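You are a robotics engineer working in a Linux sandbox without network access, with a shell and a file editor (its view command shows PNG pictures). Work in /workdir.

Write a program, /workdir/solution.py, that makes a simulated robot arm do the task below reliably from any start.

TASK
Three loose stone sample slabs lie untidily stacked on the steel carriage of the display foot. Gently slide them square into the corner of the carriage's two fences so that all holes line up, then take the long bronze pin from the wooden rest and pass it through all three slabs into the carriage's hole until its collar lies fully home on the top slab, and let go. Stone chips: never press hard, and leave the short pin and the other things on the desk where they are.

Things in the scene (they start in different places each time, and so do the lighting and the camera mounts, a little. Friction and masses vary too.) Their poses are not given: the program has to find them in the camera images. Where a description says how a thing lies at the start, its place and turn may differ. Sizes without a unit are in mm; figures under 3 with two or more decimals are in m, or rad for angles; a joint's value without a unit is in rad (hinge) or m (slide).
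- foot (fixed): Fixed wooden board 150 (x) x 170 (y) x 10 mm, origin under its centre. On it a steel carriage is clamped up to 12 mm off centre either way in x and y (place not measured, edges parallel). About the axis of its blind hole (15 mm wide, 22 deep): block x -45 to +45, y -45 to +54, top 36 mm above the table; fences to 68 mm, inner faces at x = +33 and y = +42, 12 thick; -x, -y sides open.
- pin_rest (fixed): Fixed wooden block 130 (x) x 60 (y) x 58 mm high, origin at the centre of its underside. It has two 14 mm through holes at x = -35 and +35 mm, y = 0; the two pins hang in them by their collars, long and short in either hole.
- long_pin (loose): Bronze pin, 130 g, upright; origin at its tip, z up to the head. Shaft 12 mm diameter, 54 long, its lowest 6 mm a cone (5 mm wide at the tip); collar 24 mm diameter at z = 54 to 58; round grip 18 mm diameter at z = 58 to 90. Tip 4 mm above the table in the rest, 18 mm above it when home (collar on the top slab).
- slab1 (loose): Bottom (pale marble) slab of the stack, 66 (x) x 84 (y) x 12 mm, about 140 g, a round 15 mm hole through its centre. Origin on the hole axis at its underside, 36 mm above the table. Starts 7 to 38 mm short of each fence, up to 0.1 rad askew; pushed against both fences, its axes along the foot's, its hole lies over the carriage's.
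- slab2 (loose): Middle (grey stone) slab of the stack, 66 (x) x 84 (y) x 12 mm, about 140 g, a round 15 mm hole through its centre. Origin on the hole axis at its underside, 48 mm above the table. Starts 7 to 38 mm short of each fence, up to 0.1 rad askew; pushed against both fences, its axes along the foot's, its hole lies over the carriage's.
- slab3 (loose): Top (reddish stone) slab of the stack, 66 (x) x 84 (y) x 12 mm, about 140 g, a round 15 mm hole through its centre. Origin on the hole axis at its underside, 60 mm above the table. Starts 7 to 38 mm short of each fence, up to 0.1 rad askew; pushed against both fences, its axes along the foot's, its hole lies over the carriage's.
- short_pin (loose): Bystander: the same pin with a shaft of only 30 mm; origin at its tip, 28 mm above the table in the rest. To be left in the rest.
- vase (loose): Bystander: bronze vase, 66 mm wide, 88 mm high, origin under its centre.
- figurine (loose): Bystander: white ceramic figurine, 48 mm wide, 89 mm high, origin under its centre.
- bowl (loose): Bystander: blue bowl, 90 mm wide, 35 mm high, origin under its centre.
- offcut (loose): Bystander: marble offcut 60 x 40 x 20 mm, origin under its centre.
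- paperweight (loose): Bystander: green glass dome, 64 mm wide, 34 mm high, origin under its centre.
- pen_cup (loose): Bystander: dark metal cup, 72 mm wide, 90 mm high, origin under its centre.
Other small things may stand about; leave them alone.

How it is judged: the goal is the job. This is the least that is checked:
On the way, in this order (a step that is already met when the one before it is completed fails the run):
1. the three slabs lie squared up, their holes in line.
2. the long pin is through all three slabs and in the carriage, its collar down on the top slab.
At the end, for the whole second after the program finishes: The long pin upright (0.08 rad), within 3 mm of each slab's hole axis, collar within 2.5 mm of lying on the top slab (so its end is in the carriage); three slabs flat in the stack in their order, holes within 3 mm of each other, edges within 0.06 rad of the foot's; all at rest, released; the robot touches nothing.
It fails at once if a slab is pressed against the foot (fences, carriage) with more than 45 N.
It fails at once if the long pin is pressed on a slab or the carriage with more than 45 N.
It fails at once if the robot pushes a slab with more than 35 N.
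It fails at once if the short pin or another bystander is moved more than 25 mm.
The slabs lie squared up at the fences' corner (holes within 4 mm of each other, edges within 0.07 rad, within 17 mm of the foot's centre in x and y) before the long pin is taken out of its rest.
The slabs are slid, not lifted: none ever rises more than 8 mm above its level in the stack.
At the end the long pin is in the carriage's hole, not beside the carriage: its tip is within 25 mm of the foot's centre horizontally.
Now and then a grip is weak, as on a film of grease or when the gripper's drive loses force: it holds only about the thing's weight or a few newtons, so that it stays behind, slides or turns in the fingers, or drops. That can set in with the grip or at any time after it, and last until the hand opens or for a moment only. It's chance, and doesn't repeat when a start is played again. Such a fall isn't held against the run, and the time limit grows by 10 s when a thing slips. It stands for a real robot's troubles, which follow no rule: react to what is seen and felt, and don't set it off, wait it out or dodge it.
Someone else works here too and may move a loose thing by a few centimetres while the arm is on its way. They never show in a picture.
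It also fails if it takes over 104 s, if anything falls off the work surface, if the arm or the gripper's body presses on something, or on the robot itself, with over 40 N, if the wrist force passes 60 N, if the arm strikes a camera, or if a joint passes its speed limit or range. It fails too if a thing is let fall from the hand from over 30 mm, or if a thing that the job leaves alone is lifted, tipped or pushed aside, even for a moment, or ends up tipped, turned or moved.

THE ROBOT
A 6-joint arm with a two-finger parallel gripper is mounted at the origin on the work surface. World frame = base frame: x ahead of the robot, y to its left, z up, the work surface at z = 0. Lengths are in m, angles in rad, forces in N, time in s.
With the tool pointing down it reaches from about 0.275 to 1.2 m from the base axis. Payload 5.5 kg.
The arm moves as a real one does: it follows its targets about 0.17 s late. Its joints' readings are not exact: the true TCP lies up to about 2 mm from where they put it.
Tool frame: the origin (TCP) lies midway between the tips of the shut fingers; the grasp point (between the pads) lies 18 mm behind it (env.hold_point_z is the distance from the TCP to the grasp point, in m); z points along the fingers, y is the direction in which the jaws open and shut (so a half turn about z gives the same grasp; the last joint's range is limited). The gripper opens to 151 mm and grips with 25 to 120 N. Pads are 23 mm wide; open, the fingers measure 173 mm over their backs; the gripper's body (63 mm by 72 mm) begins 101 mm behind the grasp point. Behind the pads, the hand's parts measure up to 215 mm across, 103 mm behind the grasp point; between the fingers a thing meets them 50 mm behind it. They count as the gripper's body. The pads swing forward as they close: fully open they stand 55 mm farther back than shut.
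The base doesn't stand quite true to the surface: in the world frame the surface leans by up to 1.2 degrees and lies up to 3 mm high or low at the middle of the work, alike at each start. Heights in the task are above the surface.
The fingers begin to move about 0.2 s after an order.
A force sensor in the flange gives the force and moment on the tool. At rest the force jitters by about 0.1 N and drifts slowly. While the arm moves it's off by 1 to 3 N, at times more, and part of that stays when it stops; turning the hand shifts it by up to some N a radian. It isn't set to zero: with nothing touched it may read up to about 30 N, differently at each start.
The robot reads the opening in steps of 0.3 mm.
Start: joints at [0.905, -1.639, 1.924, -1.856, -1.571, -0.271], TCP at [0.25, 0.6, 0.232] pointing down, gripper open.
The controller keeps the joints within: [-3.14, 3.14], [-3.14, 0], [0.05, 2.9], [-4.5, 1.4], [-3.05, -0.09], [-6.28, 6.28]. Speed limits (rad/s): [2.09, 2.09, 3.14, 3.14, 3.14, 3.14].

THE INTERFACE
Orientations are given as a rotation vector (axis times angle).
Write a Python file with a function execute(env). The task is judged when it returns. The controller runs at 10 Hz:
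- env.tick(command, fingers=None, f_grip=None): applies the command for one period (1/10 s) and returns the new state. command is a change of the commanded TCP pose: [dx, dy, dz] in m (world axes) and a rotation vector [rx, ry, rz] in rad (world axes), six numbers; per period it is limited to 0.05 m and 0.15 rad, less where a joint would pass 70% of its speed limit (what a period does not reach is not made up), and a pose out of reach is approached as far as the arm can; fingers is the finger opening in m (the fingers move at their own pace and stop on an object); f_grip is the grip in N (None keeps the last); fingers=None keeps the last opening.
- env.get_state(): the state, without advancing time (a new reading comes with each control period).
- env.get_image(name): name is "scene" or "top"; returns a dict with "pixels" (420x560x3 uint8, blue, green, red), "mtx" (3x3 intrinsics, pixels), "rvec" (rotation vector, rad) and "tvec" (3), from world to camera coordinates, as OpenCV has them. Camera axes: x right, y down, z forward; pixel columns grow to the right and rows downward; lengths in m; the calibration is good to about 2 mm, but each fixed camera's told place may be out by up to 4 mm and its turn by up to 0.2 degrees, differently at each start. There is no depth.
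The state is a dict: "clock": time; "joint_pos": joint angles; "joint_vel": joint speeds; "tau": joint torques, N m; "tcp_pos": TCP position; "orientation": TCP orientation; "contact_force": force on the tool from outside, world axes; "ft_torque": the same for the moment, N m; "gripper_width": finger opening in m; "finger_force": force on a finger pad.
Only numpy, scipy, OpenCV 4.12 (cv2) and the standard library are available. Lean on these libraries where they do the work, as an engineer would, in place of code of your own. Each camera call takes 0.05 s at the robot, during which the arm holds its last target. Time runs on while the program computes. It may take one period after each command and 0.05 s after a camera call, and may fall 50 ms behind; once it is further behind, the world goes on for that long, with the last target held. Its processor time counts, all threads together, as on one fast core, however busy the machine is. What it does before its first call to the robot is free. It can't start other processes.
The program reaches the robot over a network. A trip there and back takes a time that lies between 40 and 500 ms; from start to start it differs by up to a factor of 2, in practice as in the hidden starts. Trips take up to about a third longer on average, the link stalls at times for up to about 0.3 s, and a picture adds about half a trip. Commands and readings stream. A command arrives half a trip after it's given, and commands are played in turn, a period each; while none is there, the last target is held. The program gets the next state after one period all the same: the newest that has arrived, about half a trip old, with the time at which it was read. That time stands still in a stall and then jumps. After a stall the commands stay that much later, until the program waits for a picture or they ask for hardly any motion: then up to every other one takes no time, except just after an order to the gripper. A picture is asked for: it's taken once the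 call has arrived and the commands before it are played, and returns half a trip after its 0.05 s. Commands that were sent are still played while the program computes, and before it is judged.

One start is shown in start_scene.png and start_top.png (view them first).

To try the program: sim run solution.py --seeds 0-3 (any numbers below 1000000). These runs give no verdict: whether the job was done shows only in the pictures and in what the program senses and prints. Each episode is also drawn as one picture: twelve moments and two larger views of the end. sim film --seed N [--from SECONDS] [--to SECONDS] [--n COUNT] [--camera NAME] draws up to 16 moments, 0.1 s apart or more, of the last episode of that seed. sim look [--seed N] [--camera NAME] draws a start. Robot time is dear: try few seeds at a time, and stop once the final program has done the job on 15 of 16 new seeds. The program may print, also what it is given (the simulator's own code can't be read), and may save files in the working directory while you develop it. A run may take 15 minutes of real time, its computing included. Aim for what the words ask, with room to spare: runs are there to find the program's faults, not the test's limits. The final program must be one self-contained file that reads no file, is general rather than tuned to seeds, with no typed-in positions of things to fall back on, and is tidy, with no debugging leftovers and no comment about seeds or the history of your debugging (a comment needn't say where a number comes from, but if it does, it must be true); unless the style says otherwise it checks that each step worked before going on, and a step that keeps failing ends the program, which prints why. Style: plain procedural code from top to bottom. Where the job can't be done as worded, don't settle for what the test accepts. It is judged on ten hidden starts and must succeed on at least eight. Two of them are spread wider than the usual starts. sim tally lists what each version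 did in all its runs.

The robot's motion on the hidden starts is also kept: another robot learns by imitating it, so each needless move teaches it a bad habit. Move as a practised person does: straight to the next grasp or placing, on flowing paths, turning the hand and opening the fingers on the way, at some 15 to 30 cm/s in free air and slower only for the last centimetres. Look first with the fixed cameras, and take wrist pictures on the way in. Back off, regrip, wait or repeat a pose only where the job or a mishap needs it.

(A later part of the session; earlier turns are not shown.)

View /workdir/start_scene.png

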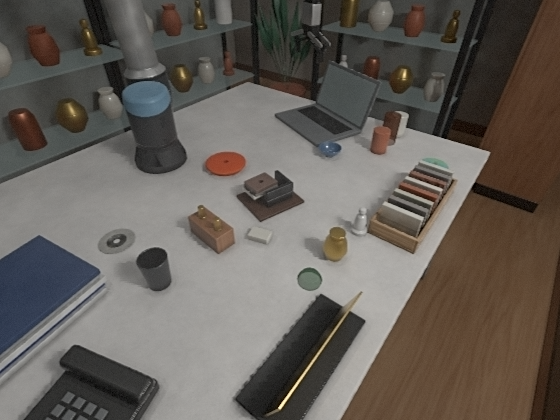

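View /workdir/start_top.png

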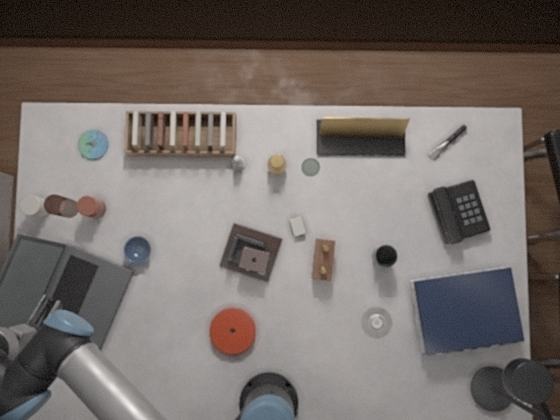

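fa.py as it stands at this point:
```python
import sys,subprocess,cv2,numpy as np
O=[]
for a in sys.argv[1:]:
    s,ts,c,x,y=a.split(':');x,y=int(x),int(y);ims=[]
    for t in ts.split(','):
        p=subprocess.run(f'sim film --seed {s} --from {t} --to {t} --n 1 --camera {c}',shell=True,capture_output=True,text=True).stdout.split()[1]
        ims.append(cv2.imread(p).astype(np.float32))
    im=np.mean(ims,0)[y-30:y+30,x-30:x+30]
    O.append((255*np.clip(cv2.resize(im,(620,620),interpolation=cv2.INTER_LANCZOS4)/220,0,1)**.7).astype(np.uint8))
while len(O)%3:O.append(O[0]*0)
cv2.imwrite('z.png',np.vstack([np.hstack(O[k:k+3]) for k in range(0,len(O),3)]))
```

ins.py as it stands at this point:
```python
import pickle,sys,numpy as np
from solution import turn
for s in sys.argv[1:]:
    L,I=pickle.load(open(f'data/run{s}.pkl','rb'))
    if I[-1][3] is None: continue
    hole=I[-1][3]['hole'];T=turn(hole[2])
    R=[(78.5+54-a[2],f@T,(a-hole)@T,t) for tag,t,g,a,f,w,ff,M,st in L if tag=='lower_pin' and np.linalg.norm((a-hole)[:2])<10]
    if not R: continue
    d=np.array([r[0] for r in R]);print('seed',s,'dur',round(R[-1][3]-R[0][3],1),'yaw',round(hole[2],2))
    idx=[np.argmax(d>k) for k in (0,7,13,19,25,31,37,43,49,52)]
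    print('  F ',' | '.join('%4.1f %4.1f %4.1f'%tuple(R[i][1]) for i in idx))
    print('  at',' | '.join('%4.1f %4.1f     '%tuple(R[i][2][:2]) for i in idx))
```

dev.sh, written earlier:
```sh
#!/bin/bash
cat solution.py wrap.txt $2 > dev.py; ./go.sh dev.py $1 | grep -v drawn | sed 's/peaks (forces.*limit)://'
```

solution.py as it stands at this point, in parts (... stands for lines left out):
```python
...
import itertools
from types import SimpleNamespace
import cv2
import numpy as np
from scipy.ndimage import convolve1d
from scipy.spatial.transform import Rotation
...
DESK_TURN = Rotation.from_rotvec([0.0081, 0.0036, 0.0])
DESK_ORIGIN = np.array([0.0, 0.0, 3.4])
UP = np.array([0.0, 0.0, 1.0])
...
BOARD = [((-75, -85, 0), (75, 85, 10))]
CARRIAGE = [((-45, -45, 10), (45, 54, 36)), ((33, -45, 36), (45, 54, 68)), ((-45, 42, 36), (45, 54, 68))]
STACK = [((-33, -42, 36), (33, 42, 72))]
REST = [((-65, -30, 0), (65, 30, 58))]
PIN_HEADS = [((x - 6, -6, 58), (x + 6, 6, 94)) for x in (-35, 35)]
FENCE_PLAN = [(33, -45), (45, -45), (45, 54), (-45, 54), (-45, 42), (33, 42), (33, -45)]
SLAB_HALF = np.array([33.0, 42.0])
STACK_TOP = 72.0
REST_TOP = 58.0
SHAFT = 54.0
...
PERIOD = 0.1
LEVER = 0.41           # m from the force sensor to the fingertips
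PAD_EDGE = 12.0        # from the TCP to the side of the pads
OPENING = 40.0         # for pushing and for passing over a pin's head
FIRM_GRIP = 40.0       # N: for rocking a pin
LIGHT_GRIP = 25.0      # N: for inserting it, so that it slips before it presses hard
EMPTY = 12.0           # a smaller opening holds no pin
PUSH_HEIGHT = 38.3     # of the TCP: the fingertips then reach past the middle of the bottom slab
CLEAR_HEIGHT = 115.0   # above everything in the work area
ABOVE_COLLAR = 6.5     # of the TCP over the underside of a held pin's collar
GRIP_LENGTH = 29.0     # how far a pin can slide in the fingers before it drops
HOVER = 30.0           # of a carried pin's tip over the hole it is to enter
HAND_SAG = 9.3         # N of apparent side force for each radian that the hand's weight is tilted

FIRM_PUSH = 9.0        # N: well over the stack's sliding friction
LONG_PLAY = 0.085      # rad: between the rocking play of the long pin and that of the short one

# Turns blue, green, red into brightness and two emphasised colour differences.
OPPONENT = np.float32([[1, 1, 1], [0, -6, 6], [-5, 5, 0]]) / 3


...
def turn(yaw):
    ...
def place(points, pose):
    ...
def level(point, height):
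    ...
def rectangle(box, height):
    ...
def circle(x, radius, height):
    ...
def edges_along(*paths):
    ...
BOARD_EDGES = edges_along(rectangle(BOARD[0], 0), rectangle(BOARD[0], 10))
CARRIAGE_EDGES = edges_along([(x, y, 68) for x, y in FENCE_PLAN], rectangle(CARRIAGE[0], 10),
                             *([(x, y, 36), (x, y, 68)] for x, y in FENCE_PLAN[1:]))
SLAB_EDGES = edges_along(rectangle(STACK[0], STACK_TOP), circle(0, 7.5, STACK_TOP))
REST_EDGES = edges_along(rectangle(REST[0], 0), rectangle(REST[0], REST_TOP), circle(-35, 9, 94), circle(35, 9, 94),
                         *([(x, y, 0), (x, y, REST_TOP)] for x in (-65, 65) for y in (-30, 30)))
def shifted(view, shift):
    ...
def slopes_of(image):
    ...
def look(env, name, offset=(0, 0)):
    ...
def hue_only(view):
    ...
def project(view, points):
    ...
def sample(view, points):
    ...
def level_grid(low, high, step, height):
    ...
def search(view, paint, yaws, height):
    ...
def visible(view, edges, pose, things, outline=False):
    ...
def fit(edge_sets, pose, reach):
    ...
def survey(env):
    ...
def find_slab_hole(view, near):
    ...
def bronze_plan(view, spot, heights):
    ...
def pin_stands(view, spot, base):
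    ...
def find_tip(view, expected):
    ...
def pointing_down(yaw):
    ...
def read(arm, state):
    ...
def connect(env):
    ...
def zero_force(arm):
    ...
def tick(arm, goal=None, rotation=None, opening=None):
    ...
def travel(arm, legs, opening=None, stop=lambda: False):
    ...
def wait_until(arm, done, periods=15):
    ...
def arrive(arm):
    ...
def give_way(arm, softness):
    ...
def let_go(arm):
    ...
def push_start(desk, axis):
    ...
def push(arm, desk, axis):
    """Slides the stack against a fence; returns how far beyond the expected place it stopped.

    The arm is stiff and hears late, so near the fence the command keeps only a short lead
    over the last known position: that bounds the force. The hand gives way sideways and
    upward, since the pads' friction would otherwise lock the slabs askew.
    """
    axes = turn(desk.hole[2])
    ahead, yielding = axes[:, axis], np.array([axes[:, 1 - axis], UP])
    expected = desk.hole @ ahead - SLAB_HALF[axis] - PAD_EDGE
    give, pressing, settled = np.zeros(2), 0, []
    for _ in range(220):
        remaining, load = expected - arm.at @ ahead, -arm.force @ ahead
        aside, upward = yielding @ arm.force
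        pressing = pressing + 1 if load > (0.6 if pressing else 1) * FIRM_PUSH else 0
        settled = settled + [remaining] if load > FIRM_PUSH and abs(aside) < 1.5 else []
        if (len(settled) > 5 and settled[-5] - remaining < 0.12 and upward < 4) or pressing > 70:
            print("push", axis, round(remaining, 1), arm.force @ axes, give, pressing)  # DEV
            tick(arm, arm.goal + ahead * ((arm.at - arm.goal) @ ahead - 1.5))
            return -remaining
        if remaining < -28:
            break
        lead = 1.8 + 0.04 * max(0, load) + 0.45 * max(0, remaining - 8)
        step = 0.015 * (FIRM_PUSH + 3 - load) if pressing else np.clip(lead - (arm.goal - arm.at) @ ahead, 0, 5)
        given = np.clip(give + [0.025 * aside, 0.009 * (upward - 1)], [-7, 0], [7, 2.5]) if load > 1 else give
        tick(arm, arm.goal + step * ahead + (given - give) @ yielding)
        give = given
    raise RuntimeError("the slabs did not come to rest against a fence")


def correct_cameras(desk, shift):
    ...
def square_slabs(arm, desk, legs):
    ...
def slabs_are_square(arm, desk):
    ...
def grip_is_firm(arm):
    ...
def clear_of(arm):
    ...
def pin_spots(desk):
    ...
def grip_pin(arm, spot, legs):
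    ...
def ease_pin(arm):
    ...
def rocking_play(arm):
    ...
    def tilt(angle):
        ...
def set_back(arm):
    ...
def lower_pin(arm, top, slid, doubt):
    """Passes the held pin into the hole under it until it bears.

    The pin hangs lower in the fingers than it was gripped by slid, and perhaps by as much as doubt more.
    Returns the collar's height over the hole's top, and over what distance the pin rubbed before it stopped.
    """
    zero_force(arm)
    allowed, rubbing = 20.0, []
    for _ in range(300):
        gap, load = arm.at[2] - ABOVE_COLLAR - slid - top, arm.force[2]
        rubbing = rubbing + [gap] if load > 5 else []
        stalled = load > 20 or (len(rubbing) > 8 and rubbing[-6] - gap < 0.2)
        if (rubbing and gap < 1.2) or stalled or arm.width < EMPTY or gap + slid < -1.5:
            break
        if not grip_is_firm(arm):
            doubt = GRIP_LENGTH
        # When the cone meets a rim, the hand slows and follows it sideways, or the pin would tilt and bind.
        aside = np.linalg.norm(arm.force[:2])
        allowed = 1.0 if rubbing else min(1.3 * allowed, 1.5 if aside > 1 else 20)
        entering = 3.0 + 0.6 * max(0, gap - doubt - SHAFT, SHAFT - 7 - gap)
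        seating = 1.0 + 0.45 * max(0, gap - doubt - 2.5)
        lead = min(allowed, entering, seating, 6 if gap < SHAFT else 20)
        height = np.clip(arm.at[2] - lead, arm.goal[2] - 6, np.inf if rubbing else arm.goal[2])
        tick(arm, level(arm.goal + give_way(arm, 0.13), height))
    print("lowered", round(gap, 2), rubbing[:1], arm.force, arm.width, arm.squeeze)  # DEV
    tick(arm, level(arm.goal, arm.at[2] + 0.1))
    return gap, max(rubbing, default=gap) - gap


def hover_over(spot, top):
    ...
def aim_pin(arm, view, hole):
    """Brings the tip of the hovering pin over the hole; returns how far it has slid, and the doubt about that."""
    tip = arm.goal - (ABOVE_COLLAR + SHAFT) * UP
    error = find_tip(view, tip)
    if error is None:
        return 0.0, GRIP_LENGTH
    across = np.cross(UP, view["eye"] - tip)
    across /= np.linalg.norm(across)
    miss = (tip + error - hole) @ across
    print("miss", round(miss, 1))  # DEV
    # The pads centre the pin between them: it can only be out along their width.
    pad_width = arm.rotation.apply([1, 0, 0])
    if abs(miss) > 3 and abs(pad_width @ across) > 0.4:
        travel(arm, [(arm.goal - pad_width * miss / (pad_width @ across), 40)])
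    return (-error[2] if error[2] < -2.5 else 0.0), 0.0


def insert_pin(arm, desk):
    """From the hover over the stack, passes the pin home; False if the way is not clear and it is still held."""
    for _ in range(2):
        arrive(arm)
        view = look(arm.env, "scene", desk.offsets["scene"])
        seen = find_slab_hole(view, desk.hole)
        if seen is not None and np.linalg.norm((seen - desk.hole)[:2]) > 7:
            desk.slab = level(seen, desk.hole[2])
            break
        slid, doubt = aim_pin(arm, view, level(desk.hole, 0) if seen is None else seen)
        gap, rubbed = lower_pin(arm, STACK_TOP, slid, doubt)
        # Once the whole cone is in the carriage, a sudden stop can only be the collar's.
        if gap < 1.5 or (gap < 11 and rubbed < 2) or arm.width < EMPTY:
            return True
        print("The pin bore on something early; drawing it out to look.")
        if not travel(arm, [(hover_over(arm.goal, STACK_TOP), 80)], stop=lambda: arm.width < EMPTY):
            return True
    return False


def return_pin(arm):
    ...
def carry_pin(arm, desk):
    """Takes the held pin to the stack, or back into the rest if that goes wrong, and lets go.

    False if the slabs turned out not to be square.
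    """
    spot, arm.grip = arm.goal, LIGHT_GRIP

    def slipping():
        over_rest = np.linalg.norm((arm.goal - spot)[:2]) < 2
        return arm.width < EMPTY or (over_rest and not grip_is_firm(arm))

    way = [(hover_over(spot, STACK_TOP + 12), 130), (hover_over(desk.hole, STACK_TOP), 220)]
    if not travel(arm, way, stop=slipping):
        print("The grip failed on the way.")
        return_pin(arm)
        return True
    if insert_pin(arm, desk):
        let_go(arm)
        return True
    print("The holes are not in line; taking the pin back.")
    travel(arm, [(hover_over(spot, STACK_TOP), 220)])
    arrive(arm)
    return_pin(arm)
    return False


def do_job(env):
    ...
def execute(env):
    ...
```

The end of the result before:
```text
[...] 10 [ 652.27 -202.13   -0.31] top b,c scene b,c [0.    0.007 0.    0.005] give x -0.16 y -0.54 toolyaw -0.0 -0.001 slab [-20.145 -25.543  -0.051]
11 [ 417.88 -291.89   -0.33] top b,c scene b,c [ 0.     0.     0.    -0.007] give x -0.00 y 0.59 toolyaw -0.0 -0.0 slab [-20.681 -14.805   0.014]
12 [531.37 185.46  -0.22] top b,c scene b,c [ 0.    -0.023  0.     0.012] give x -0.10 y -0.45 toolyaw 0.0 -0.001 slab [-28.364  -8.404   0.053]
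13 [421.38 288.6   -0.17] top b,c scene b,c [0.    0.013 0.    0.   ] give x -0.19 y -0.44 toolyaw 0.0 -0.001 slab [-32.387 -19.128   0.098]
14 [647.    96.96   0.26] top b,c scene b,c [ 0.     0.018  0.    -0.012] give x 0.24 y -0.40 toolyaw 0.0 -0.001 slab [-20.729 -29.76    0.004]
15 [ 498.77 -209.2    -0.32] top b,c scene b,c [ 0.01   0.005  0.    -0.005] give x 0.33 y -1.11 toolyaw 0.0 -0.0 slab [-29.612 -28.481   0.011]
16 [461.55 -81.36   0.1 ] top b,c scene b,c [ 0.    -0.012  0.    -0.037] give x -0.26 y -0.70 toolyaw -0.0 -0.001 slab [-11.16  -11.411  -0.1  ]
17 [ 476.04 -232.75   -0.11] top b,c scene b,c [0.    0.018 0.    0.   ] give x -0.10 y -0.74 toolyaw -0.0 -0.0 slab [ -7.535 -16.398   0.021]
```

```bash
cd /workdir && cat > mz.py <<'P'
import pickle,sys,numpy as np
from solution import turn
for s in sys.argv[1:]:
    L,I=pickle.load(open(f'data/run{s}.pkl','rb'));h=I[3][3]['hole'];T=turn(h[2])
    P=[l for l in L if l[0]=='push'];k=np.argmax(np.diff([p[1] for p in P])>1)+1
    for ax,Q in enumerate((P[:k],P[k:])):
        m0=Q[0][8]['ft_torque'][2];print('seed',s,'axis',ax,'(pos, side pos, load, side(left+), Fz, Mz Nmm, cop left+)')
        for q in Q[2::3]:
            f=q[4]@T;p=(q[3]-h)@T;ld=-f[ax];sd=f[1] if ax==0 else -f[0];mz=1000*(q[8]['ft_torque'][2]-m0)
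            print('   %6.1f %6.1f | %5.1f %5.1f %5.1f | %5.0f %5.0f'%(p[ax],p[1-ax],ld,sd,f[2],mz,(mz-12*sd)/max(ld,1)))
P
python3 mz.py 8 14 17
```

```text
seed 8 axis 0 (pos, side pos, load, side(left+), Fz, Mz Nmm, cop left+)
    -72.8  -22.1 |   0.1  -0.0   0.5 |     8     8
    -61.9  -22.2 |   4.4  -0.0   3.6 |    48    11
    -55.2  -22.2 |   4.5   0.0   3.2 |    66    15
    -50.9  -22.3 |   5.2  -0.3   3.6 |    62    13
    -48.2  -22.2 |   4.6  -0.5   2.1 |    49    12
    -46.6  -22.2 |   4.2  -0.4   2.9 |    46    12
    -45.7  -22.4 |   9.8  -0.8   6.7 |    42     5
    -45.0  -22.5 |  15.1  -0.2  10.5 |   134     9
    -45.0  -22.5 |  14.0  -0.9   7.6 |    74     6
    -45.0  -22.4 |  11.2  -1.7   3.6 |    20     4
    -45.0  -22.4 |  10.3  -1.1   2.8 |    44     6
    -45.0  -22.3 |  10.5  -0.8   2.6 |    45     5
seed 8 axis 1 (pos, side pos, load, side(left+), Fz, Mz Nmm, cop left+)
    -94.2   -2.0 |   0.1  -0.0  -0.2 |   -13   -13
    -81.6   -2.0 |  -0.1  -0.0  -0.8 |   -13   -13
    -73.6   -2.0 |   0.8  -0.0  -0.9 |   -16   -16
    -68.9   -2.0 |   3.6   1.1  -0.3 |   -10    -6
    -65.8   -2.1 |   3.7   1.1  -0.1 |   -31   -12
    -63.8   -2.2 |   3.8   1.3  -0.7 |   -27   -11
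    -62.5   -2.3 |   3.5   0.9  -0.6 |   -22   -10
    -61.4   -2.3 |   3.5   1.0  -0.4 |   -29   -12
    -60.3   -2.4 |   3.5   1.0  -0.7 |   -33   -13
    -59.1   -2.5 |   3.3   1.0   0.1 |   -24   -10
    -58.0   -2.6 |   3.1   0.7  -0.6 |   -22   -10
    -56.8   -2.6 |   2.9   0.5  -0.3 |   -17    -8
    -55.9   -2.6 |   5.3   0.7  -1.2 |   -18    -5
    -55.3   -2.7 |   8.1   1.9  -0.8 |    32     1
    -54.8   -2.8 |  10.2   3.0  -0.4 |    99     6
    -54.5   -3.0 |  11.0   3.1  -0.5 |   120     7
    -54.5   -3.2 |  11.0   3.2  -0.8 |   121     8
    -54.4   -3.4 |  10.7   2.7  -0.6 |   100     6
    -54.3   -3.7 |  10.3   2.5  -0.9 |    78     5
    -54.2   -3.8 |   9.9   2.4  -1.0 |    79     5
    -54.1   -3.9 |  10.1   1.7  -1.4 |    45     2
    -54.0   -4.1 |  10.4   1.0  -1.8 |    -9    -2
    -54.0   -4.1 |  10.6   0.6  -1.9 |   -28    -3
seed 14 axis 0 (pos, side pos, load, side(left+), Fz, Mz Nmm, cop left+)
    -82.4  -24.4 |   0.1  -0.0  -0.7 |    -6    -6
    -69.8  -24.5 |   3.7  -1.4   0.3 |  -112   -25
    -62.0  -24.5 |   4.8  -0.1   3.6 |    25     5
    -56.8  -24.5 |   4.5  -0.3   3.1 |    13     4
    -53.5  -24.5 |   3.9  -0.1   2.1 |    33     9
    -51.4  -24.5 |   3.7  -0.1   1.6 |    20     6
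    -50.2  -24.5 |   3.5  -0.1   1.1 |    42    12
    -49.0  -24.6 |   3.5  -0.1   1.4 |    26     8
    -47.8  -24.5 |   5.4   0.0   2.6 |    59    11
    -46.8  -24.6 |   9.6  -0.0   7.4 |    99    10
    -46.2  -24.5 |  12.4  -0.2   8.8 |   111     9
    -46.0  -24.4 |   8.8   0.1   3.7 |    61     7
    -45.9  -24.3 |   6.4   0.4   0.6 |    36     5
    -45.7  -24.3 |   7.4   0.6   2.0 |    55     7
    -45.6  -24.3 |   9.2   0.5   4.0 |    82     8
    -45.5  -24.2 |   9.8   0.4   3.9 |    91     9
    -45.3  -24.1 |   8.4   0.7   2.1 |    74     8
    -45.3  -24.1 |   8.2   0.8   1.5 |    83     9
    -45.2  -24.0 |   9.1   0.8   2.1 |   100    10
    -45.0  -24.0 |  10.0   0.5   3.1 |   106    10
    -45.0  -23.9 |   9.8   0.6   2.2 |   103    10
seed 14 axis 1 (pos, side pos, load, side(left+), Fz, Mz Nmm, cop left+)
    -92.7   -2.0 |   0.1  -0.0  -0.3 |    15    15
    -80.1   -2.1 |   2.7   2.0  -0.3 |   113    32
    -70.0   -2.1 |   3.2   0.7  -0.0 |    22     4
    -63.7   -2.2 |   3.1   0.6   0.0 |    -9    -5
    -59.8   -2.2 |   3.1   0.6  -0.1 |    -1    -2
    -57.4   -2.3 |   2.9   0.5   0.0 |    -0    -2
    -55.9   -2.3 |   3.5   0.3  -0.2 |   -28    -9
    -55.0   -2.2 |   6.4   0.1   0.0 |   -48    -8
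    -54.4   -2.0 |   9.9  -0.0   0.0 |   -60    -6
    -54.1   -2.0 |  12.5   0.5   0.6 |   -37    -3
    -54.0   -1.9 |  12.7   0.4   0.6 |   -39    -3
seed 17 axis 0 (pos, side pos, load, side(left+), Fz, Mz Nmm, cop left+)
    -71.5  -15.1 |   0.1   0.0   0.2 |   -14   -14
    -63.3  -15.1 |  -0.1   0.0   0.2 |   -29   -29
    -58.5  -15.1 |   1.7  -0.9   0.4 |   -71   -35
    -55.4  -15.2 |   1.8  -0.9   0.7 |   -77   -38
    -53.6  -15.3 |   2.9  -0.9   1.0 |   -81   -24
    -52.2  -15.4 |   2.9  -0.9   0.9 |   -82   -24
    -50.9  -15.4 |   3.7  -0.5   2.1 |   -61   -15
    -49.5  -15.3 |   3.8   0.3   3.1 |   -13    -4
    -48.2  -15.3 |   3.7   0.4   2.3 |     3    -1
    -46.9  -15.3 |   5.1   0.5   3.4 |    12     1
    -45.7  -15.2 |   7.4   0.7   4.9 |    37     4
    -45.1  -15.3 |  16.6   0.9  12.8 |   117     6
    -45.0  -15.2 |  15.5  -0.3   8.9 |    28     2
    -45.0  -15.0 |  10.5  -0.9   1.4 |  -165   -15
seed 17 axis 1 (pos, side pos, load, side(left+), Fz, Mz Nmm, cop left+)
    -86.6   -2.0 |   0.1   0.0   0.3 |   -18   -19
    -74.9   -2.0 |  -0.1  -0.0   0.5 |   -22   -22
    -68.2   -1.9 |   1.7  -0.0   0.5 |   -15    -9
    -64.0   -1.9 |   1.8   0.2   0.2 |    -2    -3
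    -61.3   -1.9 |   1.9   0.2   0.1 |    -5    -4
    -59.7   -2.0 |   1.9   0.3   0.1 |    -6    -5
    -58.4   -2.0 |   2.3   0.3   0.4 |     5     0
    -57.1   -2.0 |   2.5   0.2   0.0 |    23     8
    -55.8   -2.0 |   3.0   0.2   0.0 |    39    12
    -54.8   -1.9 |   5.9   0.8   0.2 |    18     2
    -54.2   -1.9 |  10.9   2.2   0.3 |    59     3
    -54.0   -2.0 |  12.7   2.2   0.5 |    16    -1
    -54.0   -2.1 |  12.8   1.7   0.1 |   -20    -3
    -54.0   -2.2 |  12.5   1.1   0.1 |   -87    -8
    -54.0   -2.3 |  12.2   0.7  -0.2 |  -124   -11
```

```bash
cd /workdir && python3 fa.py 14:12.4:scene:326:212 14:14.3:scene:326:212 14:14.5:scene:326:212 14:14.7:scene:326:212 14:15.0:scene:326:212 14:18.6:scene:326:212 14:12.4:top:258:209 14:13.2:top:258:209 14:21,22,23:top:258:209; python3 - <<'P'
import pickle,numpy as np
from solution import turn
np.set_printoptions(precision=2,suppress=True)
L,I=pickle.load(open(f'data/run14.pkl','rb'));h=I[3][3]['hole'];T=turn(h[2])
for q in L:
    if 13.9<q[1]<15.2: print(q[0],round(q[1],1),(q[3]-h)@T,q[4]@T,round(1000*q[8]['ft_torque'][2]),q[5],round(q[6],1))
P
```

View /workdir/z.png

```text
travel 13.9 [ -2.17 -95.59  46.22] [ 0.02  0.07 -0.36] -5 40.02 0.0
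wait_until 14.0 [ -2.12 -95.62  41.73] [ 0.01  0.1  -0.14] 4 40.02 0.0
push 14.1 [ -2.15 -95.64  39.44] [ 0.03 -0.02 -0.6 ] -5 40.02 0.0
push 14.2 [ -2.04 -95.21  38.55] [ 0.06 -0.22 -0.53] -14 40.02 0.0
push 14.3 [ -2.05 -92.7   38.16] [ 0.02 -0.12 -0.28] 9 40.02 0.0
push 14.4 [ -2.03 -88.75  38.09] [ 0.04 -0.04 -0.19] 5 40.02 0.0
push 14.5 [ -2.03 -84.25  38.06] [-2.21 -4.4   1.96] 134 40.02 2.2
push 14.6 [ -2.12 -80.13  38.06] [-2.03 -2.72 -0.25] 107 40.02 1.5
push 14.7 [ -2.05 -75.85  38.07] [-0.95 -3.27  0.59] 16 40.02 1.7
push 14.8 [ -2.08 -72.61  38.09] [-0.79 -3.22 -0.58] 4 40.02 1.7
push 14.9 [ -2.07 -69.99  38.13] [-0.71 -3.23 -0.02] 16 40.02 1.7
push 15.0 [ -2.11 -67.5   38.12] [-0.66 -3.14  0.44] 6 40.02 1.7
push 15.1 [ -2.15 -65.59  38.08] [-0.63 -3.11  0.06] 9 40.02 1.6
```

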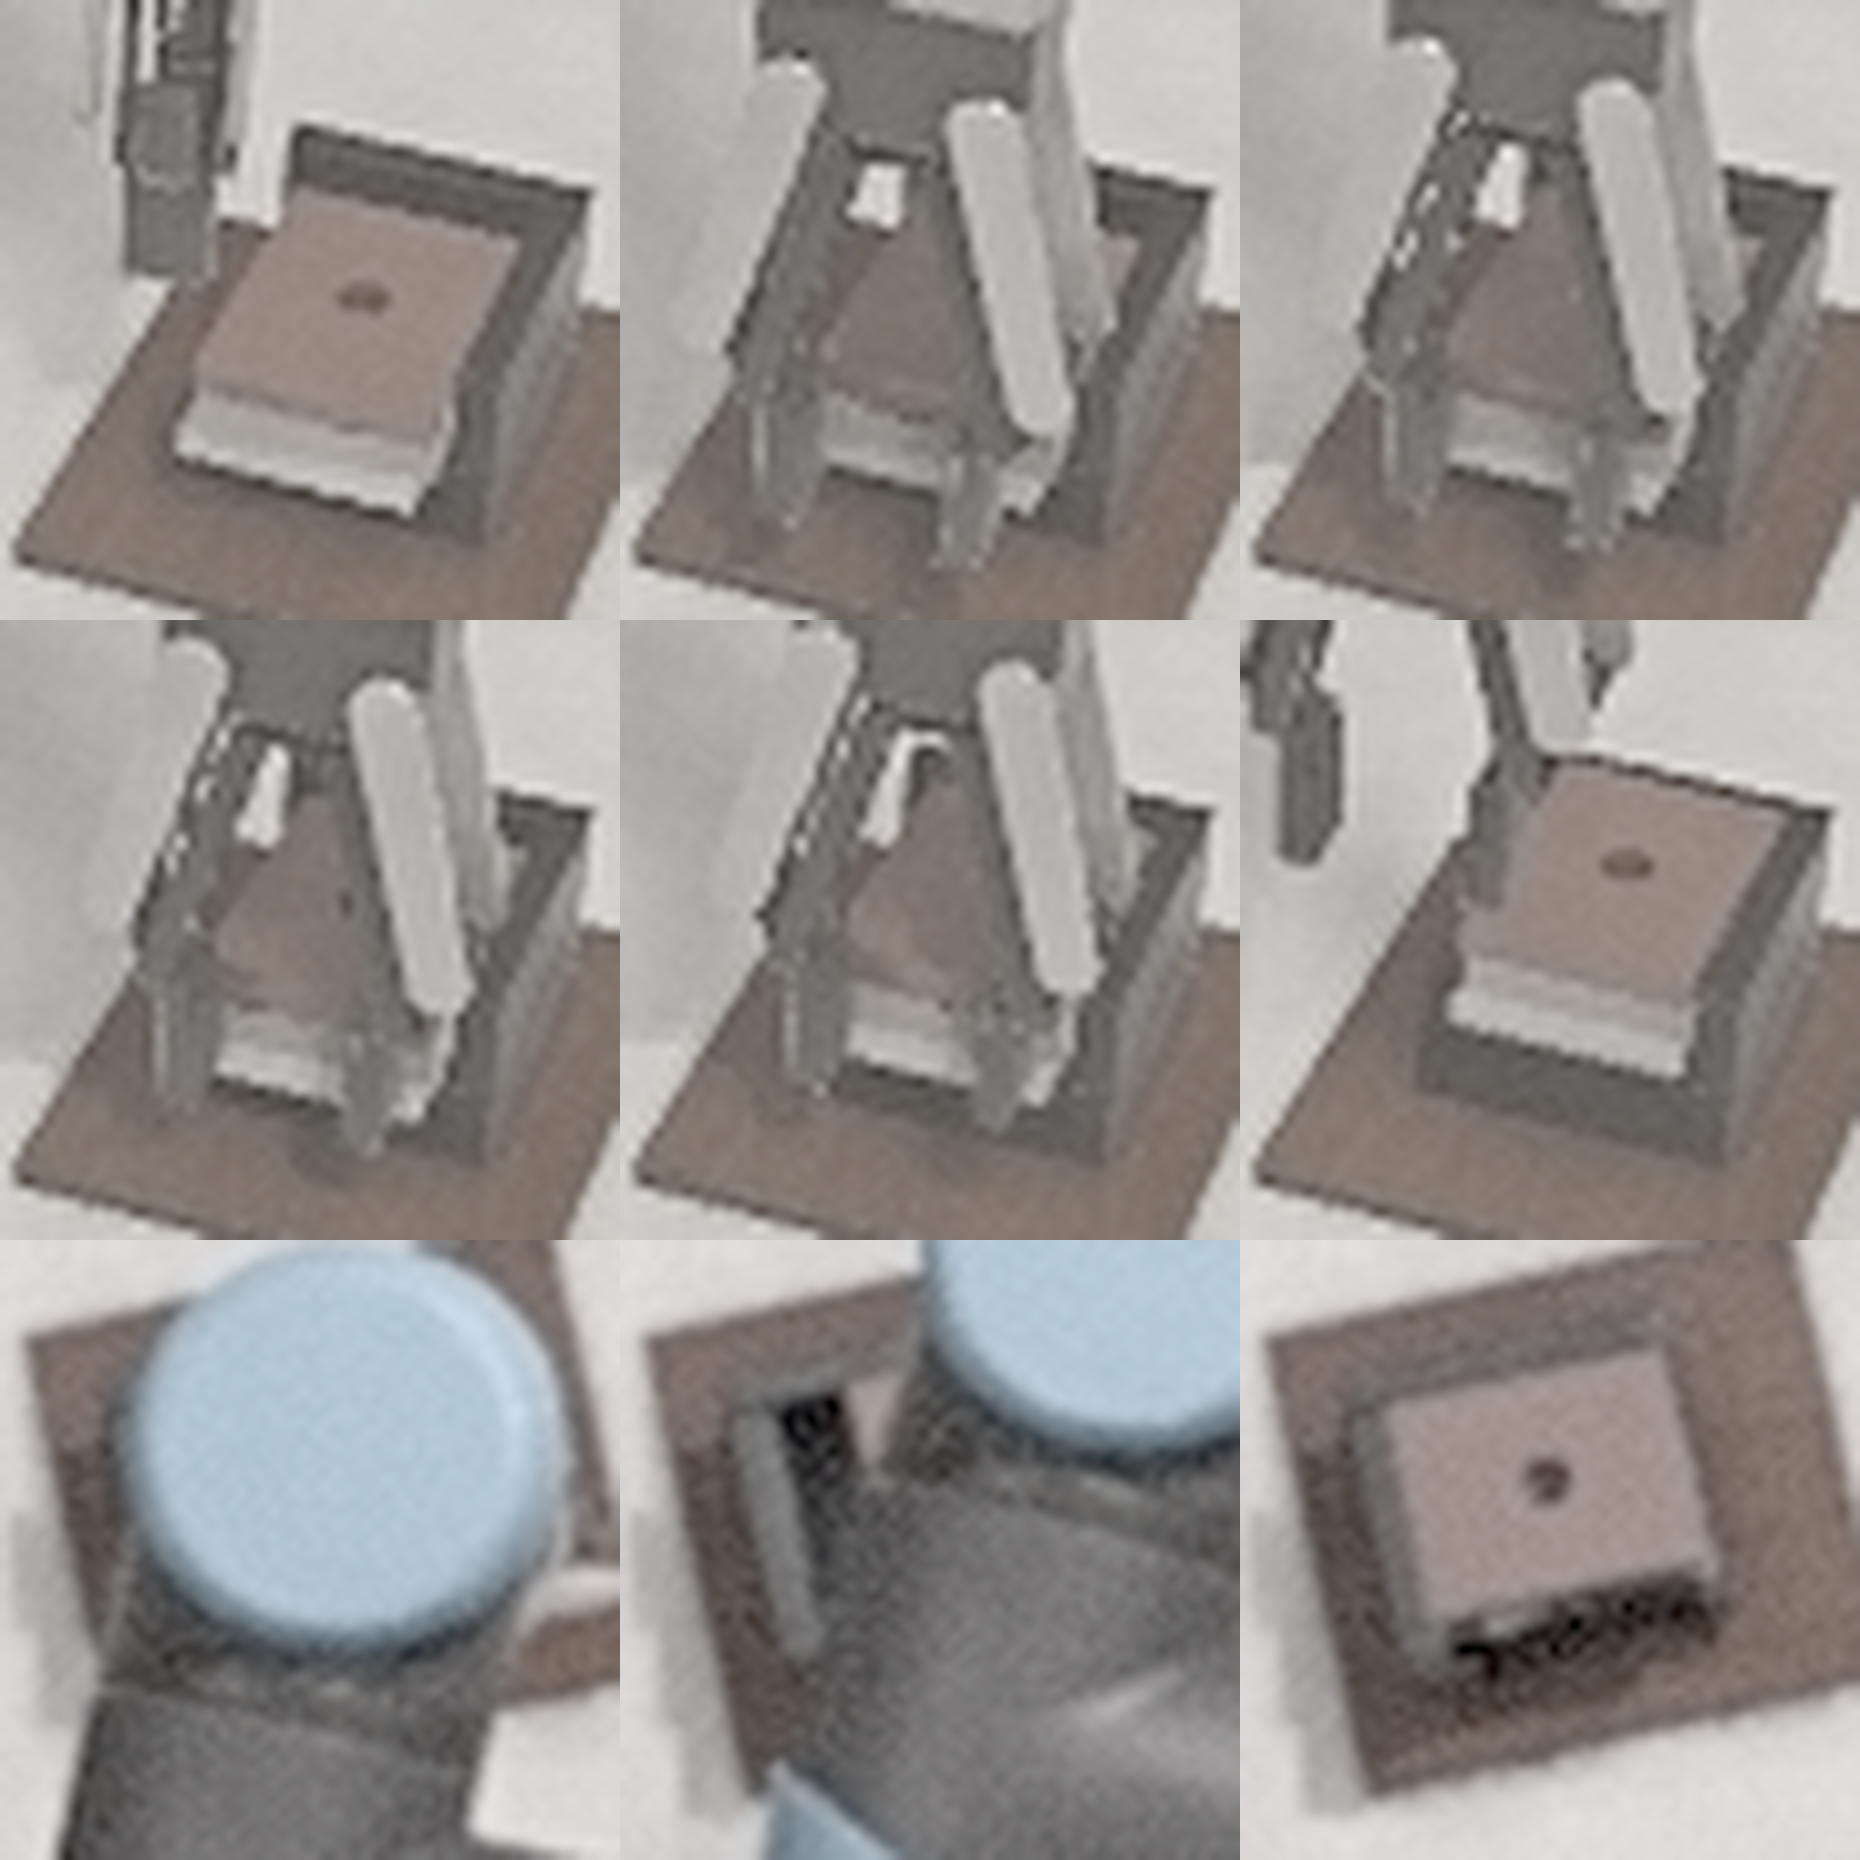

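```bash
cd /workdir && python3 - <<'P'
s=open('solution.py').read()
def rep(a,b):
    global s
    assert s.count(a)==1,a
    s=s.replace(a,b)
rep("pressing = pressing + 1 if load > (0.6 if pressing else 1) * FIRM_PUSH else 0","pressing = pressing + 1 if load > (6 if pressing else 9) else 0")
rep("if (len(settled) > 5 and settled[-5] - remaining < 0.12 and upward < 4) or pressing > 70:","if (len(settled) > 4 and settled[-5] - remaining < 0.15 and upward < 4) or pressing > 80:")
rep("            return -remaining\n","            return -remaining - FLEX * load\n")
rep("step = 0.015 * (FIRM_PUSH + 3 - load)","step = 0.02 * (FIRM_PUSH + 3 - load)")
rep("0.009 * (upward - 1)","0.01 * upward")
rep("FIRM_PUSH = 9.0        # N: well over the stack's sliding friction","FIRM_PUSH = 14.0       # N: over the friction of a slab sliding between the others\nFIRM_SEAT = 17.0       # N: over the friction of a pin whose cone has to shift a slab")
rep("HAND_SAG =","FLEX = 0.08            # mm for each N that the hand bends without the joints showing it\nHAND_SAG =")
rep('''        stalled = load > 20 or (len(rubbing) > 8 and rubbing[-6] - gap < 0.2)
        if (rubbing and gap < 1.2) or stalled or arm.width < EMPTY or gap + slid < -1.5:
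''','''        stalled = load > FIRM_SEAT and (len(rubbing) > 5 or load > FIRM_SEAT + 8)
        if (rubbing and gap < 0.8) or stalled or arm.width < EMPTY or gap + slid < -1.5:
''')
rep('''        height = np.clip(arm.at[2] - lead, arm.goal[2] - 6, np.inf if rubbing else arm.goal[2])
''','''        height = np.clip(arm.at[2] - lead, arm.goal[2] - 6, np.inf if rubbing else arm.goal[2])
        if len(rubbing) > 1:
            height = arm.goal[2] - 0.013 * (FIRM_SEAT + 4 - load)
''')
rep("if gap < 1.5 or (gap < 11 and rubbed < 2)","if gap < 1.5 or (gap < 7 and rubbed < 2)")
rep('''    if abs(miss) > 3 and abs(pad_width @ across) > 0.4:
        travel(arm, [(arm.goal - pad_width * miss / (pad_width @ across), 40)])
    return (-error[2] if error[2] < -2.5 else 0.0), 0.0''','''    if abs(miss) > 3.5 and abs(pad_width @ across) > 0.4:
        travel(arm, [(arm.goal - pad_width * (miss - 2 * np.sign(miss)) / (pad_width @ across), 40)])
    drop = -error[2]
    return (max(0.0, drop - 4), 6.0) if drop > 2.5 else (0.0, 0.0)''')
rep("    if not travel(arm, way, stop=slipping):","    if not travel(arm, way, EMPTY - 4, slipping):")
open('solution.py','w').write(s)
P
./dev.sh 8,14,18,19; python3 ins.py 8 14 18 19;python3 mz.py 8 14
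```

```text
seed 8: ran (64.13 s, 0.43 s of it while the program computed)
   {'wrist_N': 18.35, 'joint_speed': 0.41}
  printed:
    hole score 0.25 [ 1. -2.]
    push 0 4.9 [-15.17  -0.57   3.28] [-0.42  1.43] 20
    push 1 -2.5 [ -0.74 -15.55  -1.86] [-2.5  0. ] 24
    hole score 0.36 [-2. -3.]
    centred [ 1.23 -0.02 65.9 ]
    rock 1 0.032 1.04 True
    rock -1 0.052 -0.0 True
    That is the short pin.
    centred [ 1.26 -0.03 65.9 ]
    rock 1 0.008 0.89 True
    rock -1 0.067 -0.12 True
    That is the short pin.
    centred [ 1.15 -0.   65.9 ]
    rock 1 0.032 1.04 True
    rock -1 0.052 0.0 True
    That is the short pin.
    centred [ 1.21 -0.05 65.9 ]
    rock 1 0.02 1.5 True
    rock -1 0.04 0.82 True
    hole score 0.35 [-2. -3.]
    tip 0.13981351 -2 -2.0
    miss 1.5
    lowered 0.76 [np.float64(10.467176734428847)] [ 0.11  0.28 11.6 ] 15.456 42.03543414716478
    moved [ 0.87 -0.54 79.04]
    stands 0.10286167 0.0067607695
    The slabs are pinned.
seed 14: ran (45.63 s, 0.43 s of it while the program computed)
   {'wrist_N': 18.76, 'joint_speed': 0.43}
  printed:
    hole score 0.16 [ 0. -1.]
    push 0 -3.3 [-16.77   0.07   3.99] [2.96 2.14] 71
    push 1 4.4 [ -0.85 -15.6    0.08] [-0.83  0.3 ] 13
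    hole score 0.18 [ 1. -2.]
    centred [-0.07  0.06 65.9 ]
    rock 1 0.067 -0.04 True
    That is the short pin.
    centred [-0.12  0.1  65.9 ]
    rock 1 0.037 1.69 True
    rock -1 0.024 0.99 True
    hole score 0.18 [ 1. -2.]
    tip 0.10641696 -1 0.0
    miss -0.9
    lowered 0.03 [np.float64(0.03201487058228736)] [-2.01 -0.01  7.25] 15.456 40.78399587909189
    moved [-0.01 -0.55 78.38]
    stands 0.088318475 0.004913182
    The slabs are pinned.
seed 18: ran (39.73 s, 0.42 s of it while the program computed)
   {'wrist_N': 21.52, 'joint_speed': 0.45}
  printed:
    hole score 0.24 [ 0. -2.]
    push 0 -0.5 [-16.4   -0.28   3.49] [2.44 2.15] 50
    push 1 0.5 [  0.76 -14.89   1.89] [-0.52  1.  ] 11
    hole score 0.2 [1. 0.]
    centred [-0.73  0.01 65.9 ]
    rock 1 0.043 0.95 True
    rock -1 0.018 1.47 True
    hole score 0.18 [ 2. -1.]
    tip 0.11721645 -1 0.0
    miss -2.3
    lowered 0.13 [np.float64(0.1324687172934773)] [-1.32 -0.09  6.29] 15.456 40.616815625239724
    moved [ 0.11  0.4  79.03]
    stands 0.09800058 0.015754703
    The slabs are pinned.
seed 19: ran (44.69 s, 0.42 s of it while the program computed)
   {'wrist_N': 23.81, 'joint_speed': 0.46}
  printed:
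    hole score 0.22 [1. 0.]
    push 0 -2.6 [-15.46   0.29   3.53] [0.01 1.72] 21
    push 1 1.1 [  0.14 -14.19   0.95] [-0.69  1.06] 11
    hole score 0.29 [-3.  2.]
    centred [-0.04  0.02 65.9 ]
    rock 1 0.067 0.14 True
    That is the short pin.
    centred [-0.04  0.01 65.9 ]
    rock 1 0.037 1.33 True
    rock -1 0.022 0.76 True
    hole score 0.14 [-2.  2.]
    tip 0.1024009 -1 -1.0
    miss -0.6
    lowered 0.28 [np.float64(0.2797556701965078)] [-2.43  0.19  8.72] 15.456 40.984173568058395
    moved [-0.13  0.67 79.19]
    stands 0.11807449 0.0056560044
    The slabs are pinned.
4 run

seed 8 dur 12.6 yaw 0.32
  F  -0.0  0.0  0.4 | -0.2 -1.8  2.2 |  0.0 -0.1  0.4 | -0.0 -0.1  0.9 |  0.0 -0.1  0.6 |  0.0 -0.0  0.7 |  0.0  0.0  0.4 |  3.9  0.6  6.1 |  0.2  0.3 11.3 |  0.2  0.2 11.7
  at -0.1  0.1      | -0.0 -0.3      | -0.2 -1.2      | -0.2 -1.2      | -0.2 -1.3      | -0.2 -1.2      | -0.1 -1.2      |  0.6 -1.6      |  1.3 -1.4      |  1.4 -1.3     
seed 14 dur 6.2 yaw 0.26
  F  -0.1 -0.0  0.1 | -0.1 -0.3  0.6 | -0.1 -0.3 -0.2 | -0.1 -0.6  1.1 | -0.0 -0.6  0.4 | -0.0 -0.6  0.4 | -0.1 -0.3  0.7 |  0.1 -0.4  0.6 |  0.2 -0.4 -0.4 |  0.1 -0.3  0.1
  at -0.1  0.0      | -0.1 -0.0      | -0.1 -0.0      | -0.1 -0.1      | -0.1 -0.2      | -0.1 -0.3      | -0.2 -0.4      | -0.1 -0.5      | -0.1 -0.5      | -0.1 -0.6     
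seed 18 dur 6.4 yaw -0.29
  F  -0.0 -0.1 -0.1 |  0.0  0.4  1.1 | -0.0  0.5  0.5 |  0.1  0.4  0.6 |  0.0  0.4  0.6 | -0.1  0.3  1.2 | -0.1  0.3  1.3 |  0.3  0.5  0.6 |  0.2  0.3  1.0 |  0.1  0.2  1.3
  at -0.2 -0.1      | -0.1 -0.0      | -0.1  0.0      | -0.1  0.1      | -0.1  0.2      | -0.1  0.2      | -0.1  0.2      | -0.0  0.2      | -0.0  0.3      | -0.0  0.4     
seed 19 dur 6.7 yaw -0.31
  F   0.0 -0.1  0.2 | -0.1  1.1  0.8 |  0.0  0.2  0.6 |  0.0  0.3  0.3 |  0.0  0.2  0.8 |  0.0  0.2  1.1 |  0.0  0.3  0.8 |  0.1  0.3  0.8 |  0.2  0.3  0.4 |  0.1  0.2  0.5
  at -0.1 -0.1      | -0.1  0.1      | -0.2  0.6      | -0.2  0.6      | -0.2  0.6      | -0.2  0.6      | -0.2  0.6      | -0.1  0.6      | -0.1  0.6      | -0.2  0.7     
seed 8 axis 0 (pos, side pos, load, side(left+), Fz, Mz Nmm, cop left+)
    -72.4  -21.9 |   0.2   0.0   0.6 |    16    15
    -61.4  -22.0 |   4.4  -0.0   3.6 |    60    14
    -54.7  -22.0 |   4.4   0.0   3.6 |    63    14
    -50.5  -22.0 |   4.8  -0.4   2.7 |    50    11
    -47.8  -22.0 |   4.0  -0.5   1.4 |    47    13
    -46.1  -22.0 |   3.6  -0.6   1.7 |    12     5
    -45.2  -22.1 |   9.1  -0.4   5.8 |    67     8
    -44.5  -22.3 |  14.5  -0.1   9.2 |   129     9
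    -44.3  -22.2 |  14.5  -0.7   6.9 |    88     7
    -44.2  -22.1 |  12.9  -0.5   4.1 |    90     7
    -44.0  -22.0 |  13.3  -1.0   3.0 |    66     6
    -43.9  -22.0 |  14.3  -0.8   3.1 |    87     7
    -43.8  -22.1 |  14.9  -0.7   3.1 |   106     8
seed 8 axis 1 (pos, side pos, load, side(left+), Fz, Mz Nmm, cop left+)
    -93.9   -2.0 |   0.1  -0.0  -0.2 |   -12   -11
    -81.4   -2.0 |  -0.1   0.0  -0.6 |    -2    -3
    -73.4   -2.0 |   0.9   0.0   0.5 |    -9    -9
    -68.7   -2.0 |   3.3   0.9   0.2 |   -22   -10
    -65.6   -2.0 |   3.6   1.3   0.3 |   -24   -11
    -63.6   -2.1 |   3.6   1.2  -0.1 |   -22   -10
    -62.3   -2.2 |   3.5   1.1  -0.3 |   -14    -8
    -61.2   -2.3 |   3.5   1.1  -0.3 |   -20    -9
    -60.1   -2.4 |   3.5   1.1   0.3 |   -25   -11
    -59.0   -2.5 |   3.5   1.1   0.2 |   -42   -16
    -57.8   -2.6 |   3.2   0.8   0.1 |   -11    -7
    -56.6   -2.6 |   3.0   0.6  -0.0 |   -12    -6
    -55.5   -2.7 |   3.4   0.5   0.1 |   -26    -9
    -54.8   -2.7 |   6.9   1.3  -0.2 |     4    -2
    -54.3   -2.8 |   9.3   2.6   0.0 |    77     5
    -53.8   -3.0 |  10.9   3.3  -0.0 |   124     8
    -53.5   -3.2 |  11.7   3.6  -0.3 |   142     8
    -53.2   -3.5 |  12.1   3.9  -0.1 |   137     7
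    -53.1   -3.7 |  13.0   3.5  -0.7 |   121     6
    -52.9   -3.9 |  14.0   2.5  -1.1 |    80     4
    -52.8   -4.0 |  14.7   1.6  -1.8 |    13    -0
    -52.7   -4.1 |  15.3   1.0  -1.8 |   -32    -3
    -52.7   -4.1 |  15.7   0.6  -1.7 |   -49    -4
seed 14 axis 0 (pos, side pos, load, side(left+), Fz, Mz Nmm, cop left+)
    -86.1  -24.2 |   0.1  -0.1  -0.8 |    13    14
    -73.4  -24.2 |   3.6  -1.0   0.2 |   -95   -23
    -65.4  -24.2 |   4.8  -0.1   3.8 |    44     9
    -60.2  -24.3 |   4.4  -0.3   3.1 |    13     4
    -56.9  -24.2 |   3.6  -0.2   1.9 |    29     9
    -55.0  -24.3 |   3.1  -0.2   0.5 |    11     4
    -53.7  -24.2 |   2.9  -0.2   0.4 |    27    10
    -52.4  -24.3 |   2.8  -0.1  -0.1 |    28    10
    -51.3  -24.3 |   4.4  -0.1   1.3 |    36     8
    -50.3  -24.3 |   8.3   0.1   5.7 |    99    12
    -49.6  -24.2 |  13.1   0.1   9.5 |   127    10
    -49.2  -24.1 |   9.9   0.6   4.2 |   104    10
    -48.9  -23.9 |   8.1   1.2   1.1 |   108    12
    -48.5  -23.8 |  10.6   1.3   3.4 |   147    12
    -48.3  -23.7 |  13.0   1.1   5.6 |   177    13
    -48.1  -23.6 |  13.1   1.1   4.5 |   174    12
    -47.8  -23.4 |  11.8   1.8   2.4 |   185    14
    -47.6  -23.3 |  11.9   2.2   2.0 |   199    15
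    -47.4  -23.0 |  12.7   2.4   2.3 |   222    15
    -47.2  -22.9 |  13.1   2.6   2.2 |   237    16
    -46.6  -22.6 |   7.9   3.2  -2.4 |   195    20
    -46.3  -22.4 |  10.2   2.9  -0.2 |   195    16
    -46.1  -22.3 |  14.1   2.2   3.7 |   219    14
    -45.8  -22.2 |  14.9   1.8   4.0 |   189    11
    -45.7  -21.9 |  11.8   2.8  -0.3 |   172    12
    -45.3  -21.6 |  10.3   3.5  -1.4 |   193    15
    -45.1  -21.5 |  13.4   2.7   1.8 |   210    13
    -44.9  -21.3 |  15.0   2.2   3.4 |   190    11
    -44.8  -21.2 |  15.2   1.5   2.9 |   164    10
    -44.2  -21.0 |   9.0   2.1  -2.3 |    97     8
    -44.1  -20.9 |  10.5   1.0  -1.7 |    52     4
    -43.8  -20.8 |  14.5   0.5   2.1 |    91     6
    -43.7  -20.8 |  16.9   0.3   4.9 |   115     7
    -43.7  -20.9 |  16.5  -0.1   3.5 |    88     5
seed 14 axis 1 (pos, side pos, load, side(left+), Fz, Mz Nmm, cop left+)
    -92.5   -2.0 |   0.1   0.0   0.4 |    12    12
    -79.3   -1.9 |   2.5   0.4   1.1 |    18     5
    -69.7   -2.0 |   3.6   0.8   0.8 |     3    -2
    -63.5   -2.0 |   3.5   0.7   0.7 |    -4    -4
    -59.6   -2.1 |   3.2   0.5   1.0 |    -2    -2
    -57.2   -2.1 |   2.9   0.2   0.4 |   -12    -5
    -55.5   -2.1 |   2.6   0.0   0.1 |    -6    -2
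    -54.4   -2.1 |   3.3   0.3   0.5 |    12     3
    -53.7   -2.1 |   8.4   1.7   1.7 |    36     2
    -53.2   -2.2 |  12.6   2.4   2.0 |    38     1
    -53.0   -2.2 |  14.3   1.9   1.4 |   -18    -3
    -52.9   -2.3 |  15.0   1.5   0.9 |   -72    -6
    -52.7   -2.4 |  15.5   1.0   0.1 |  -134    -9
```

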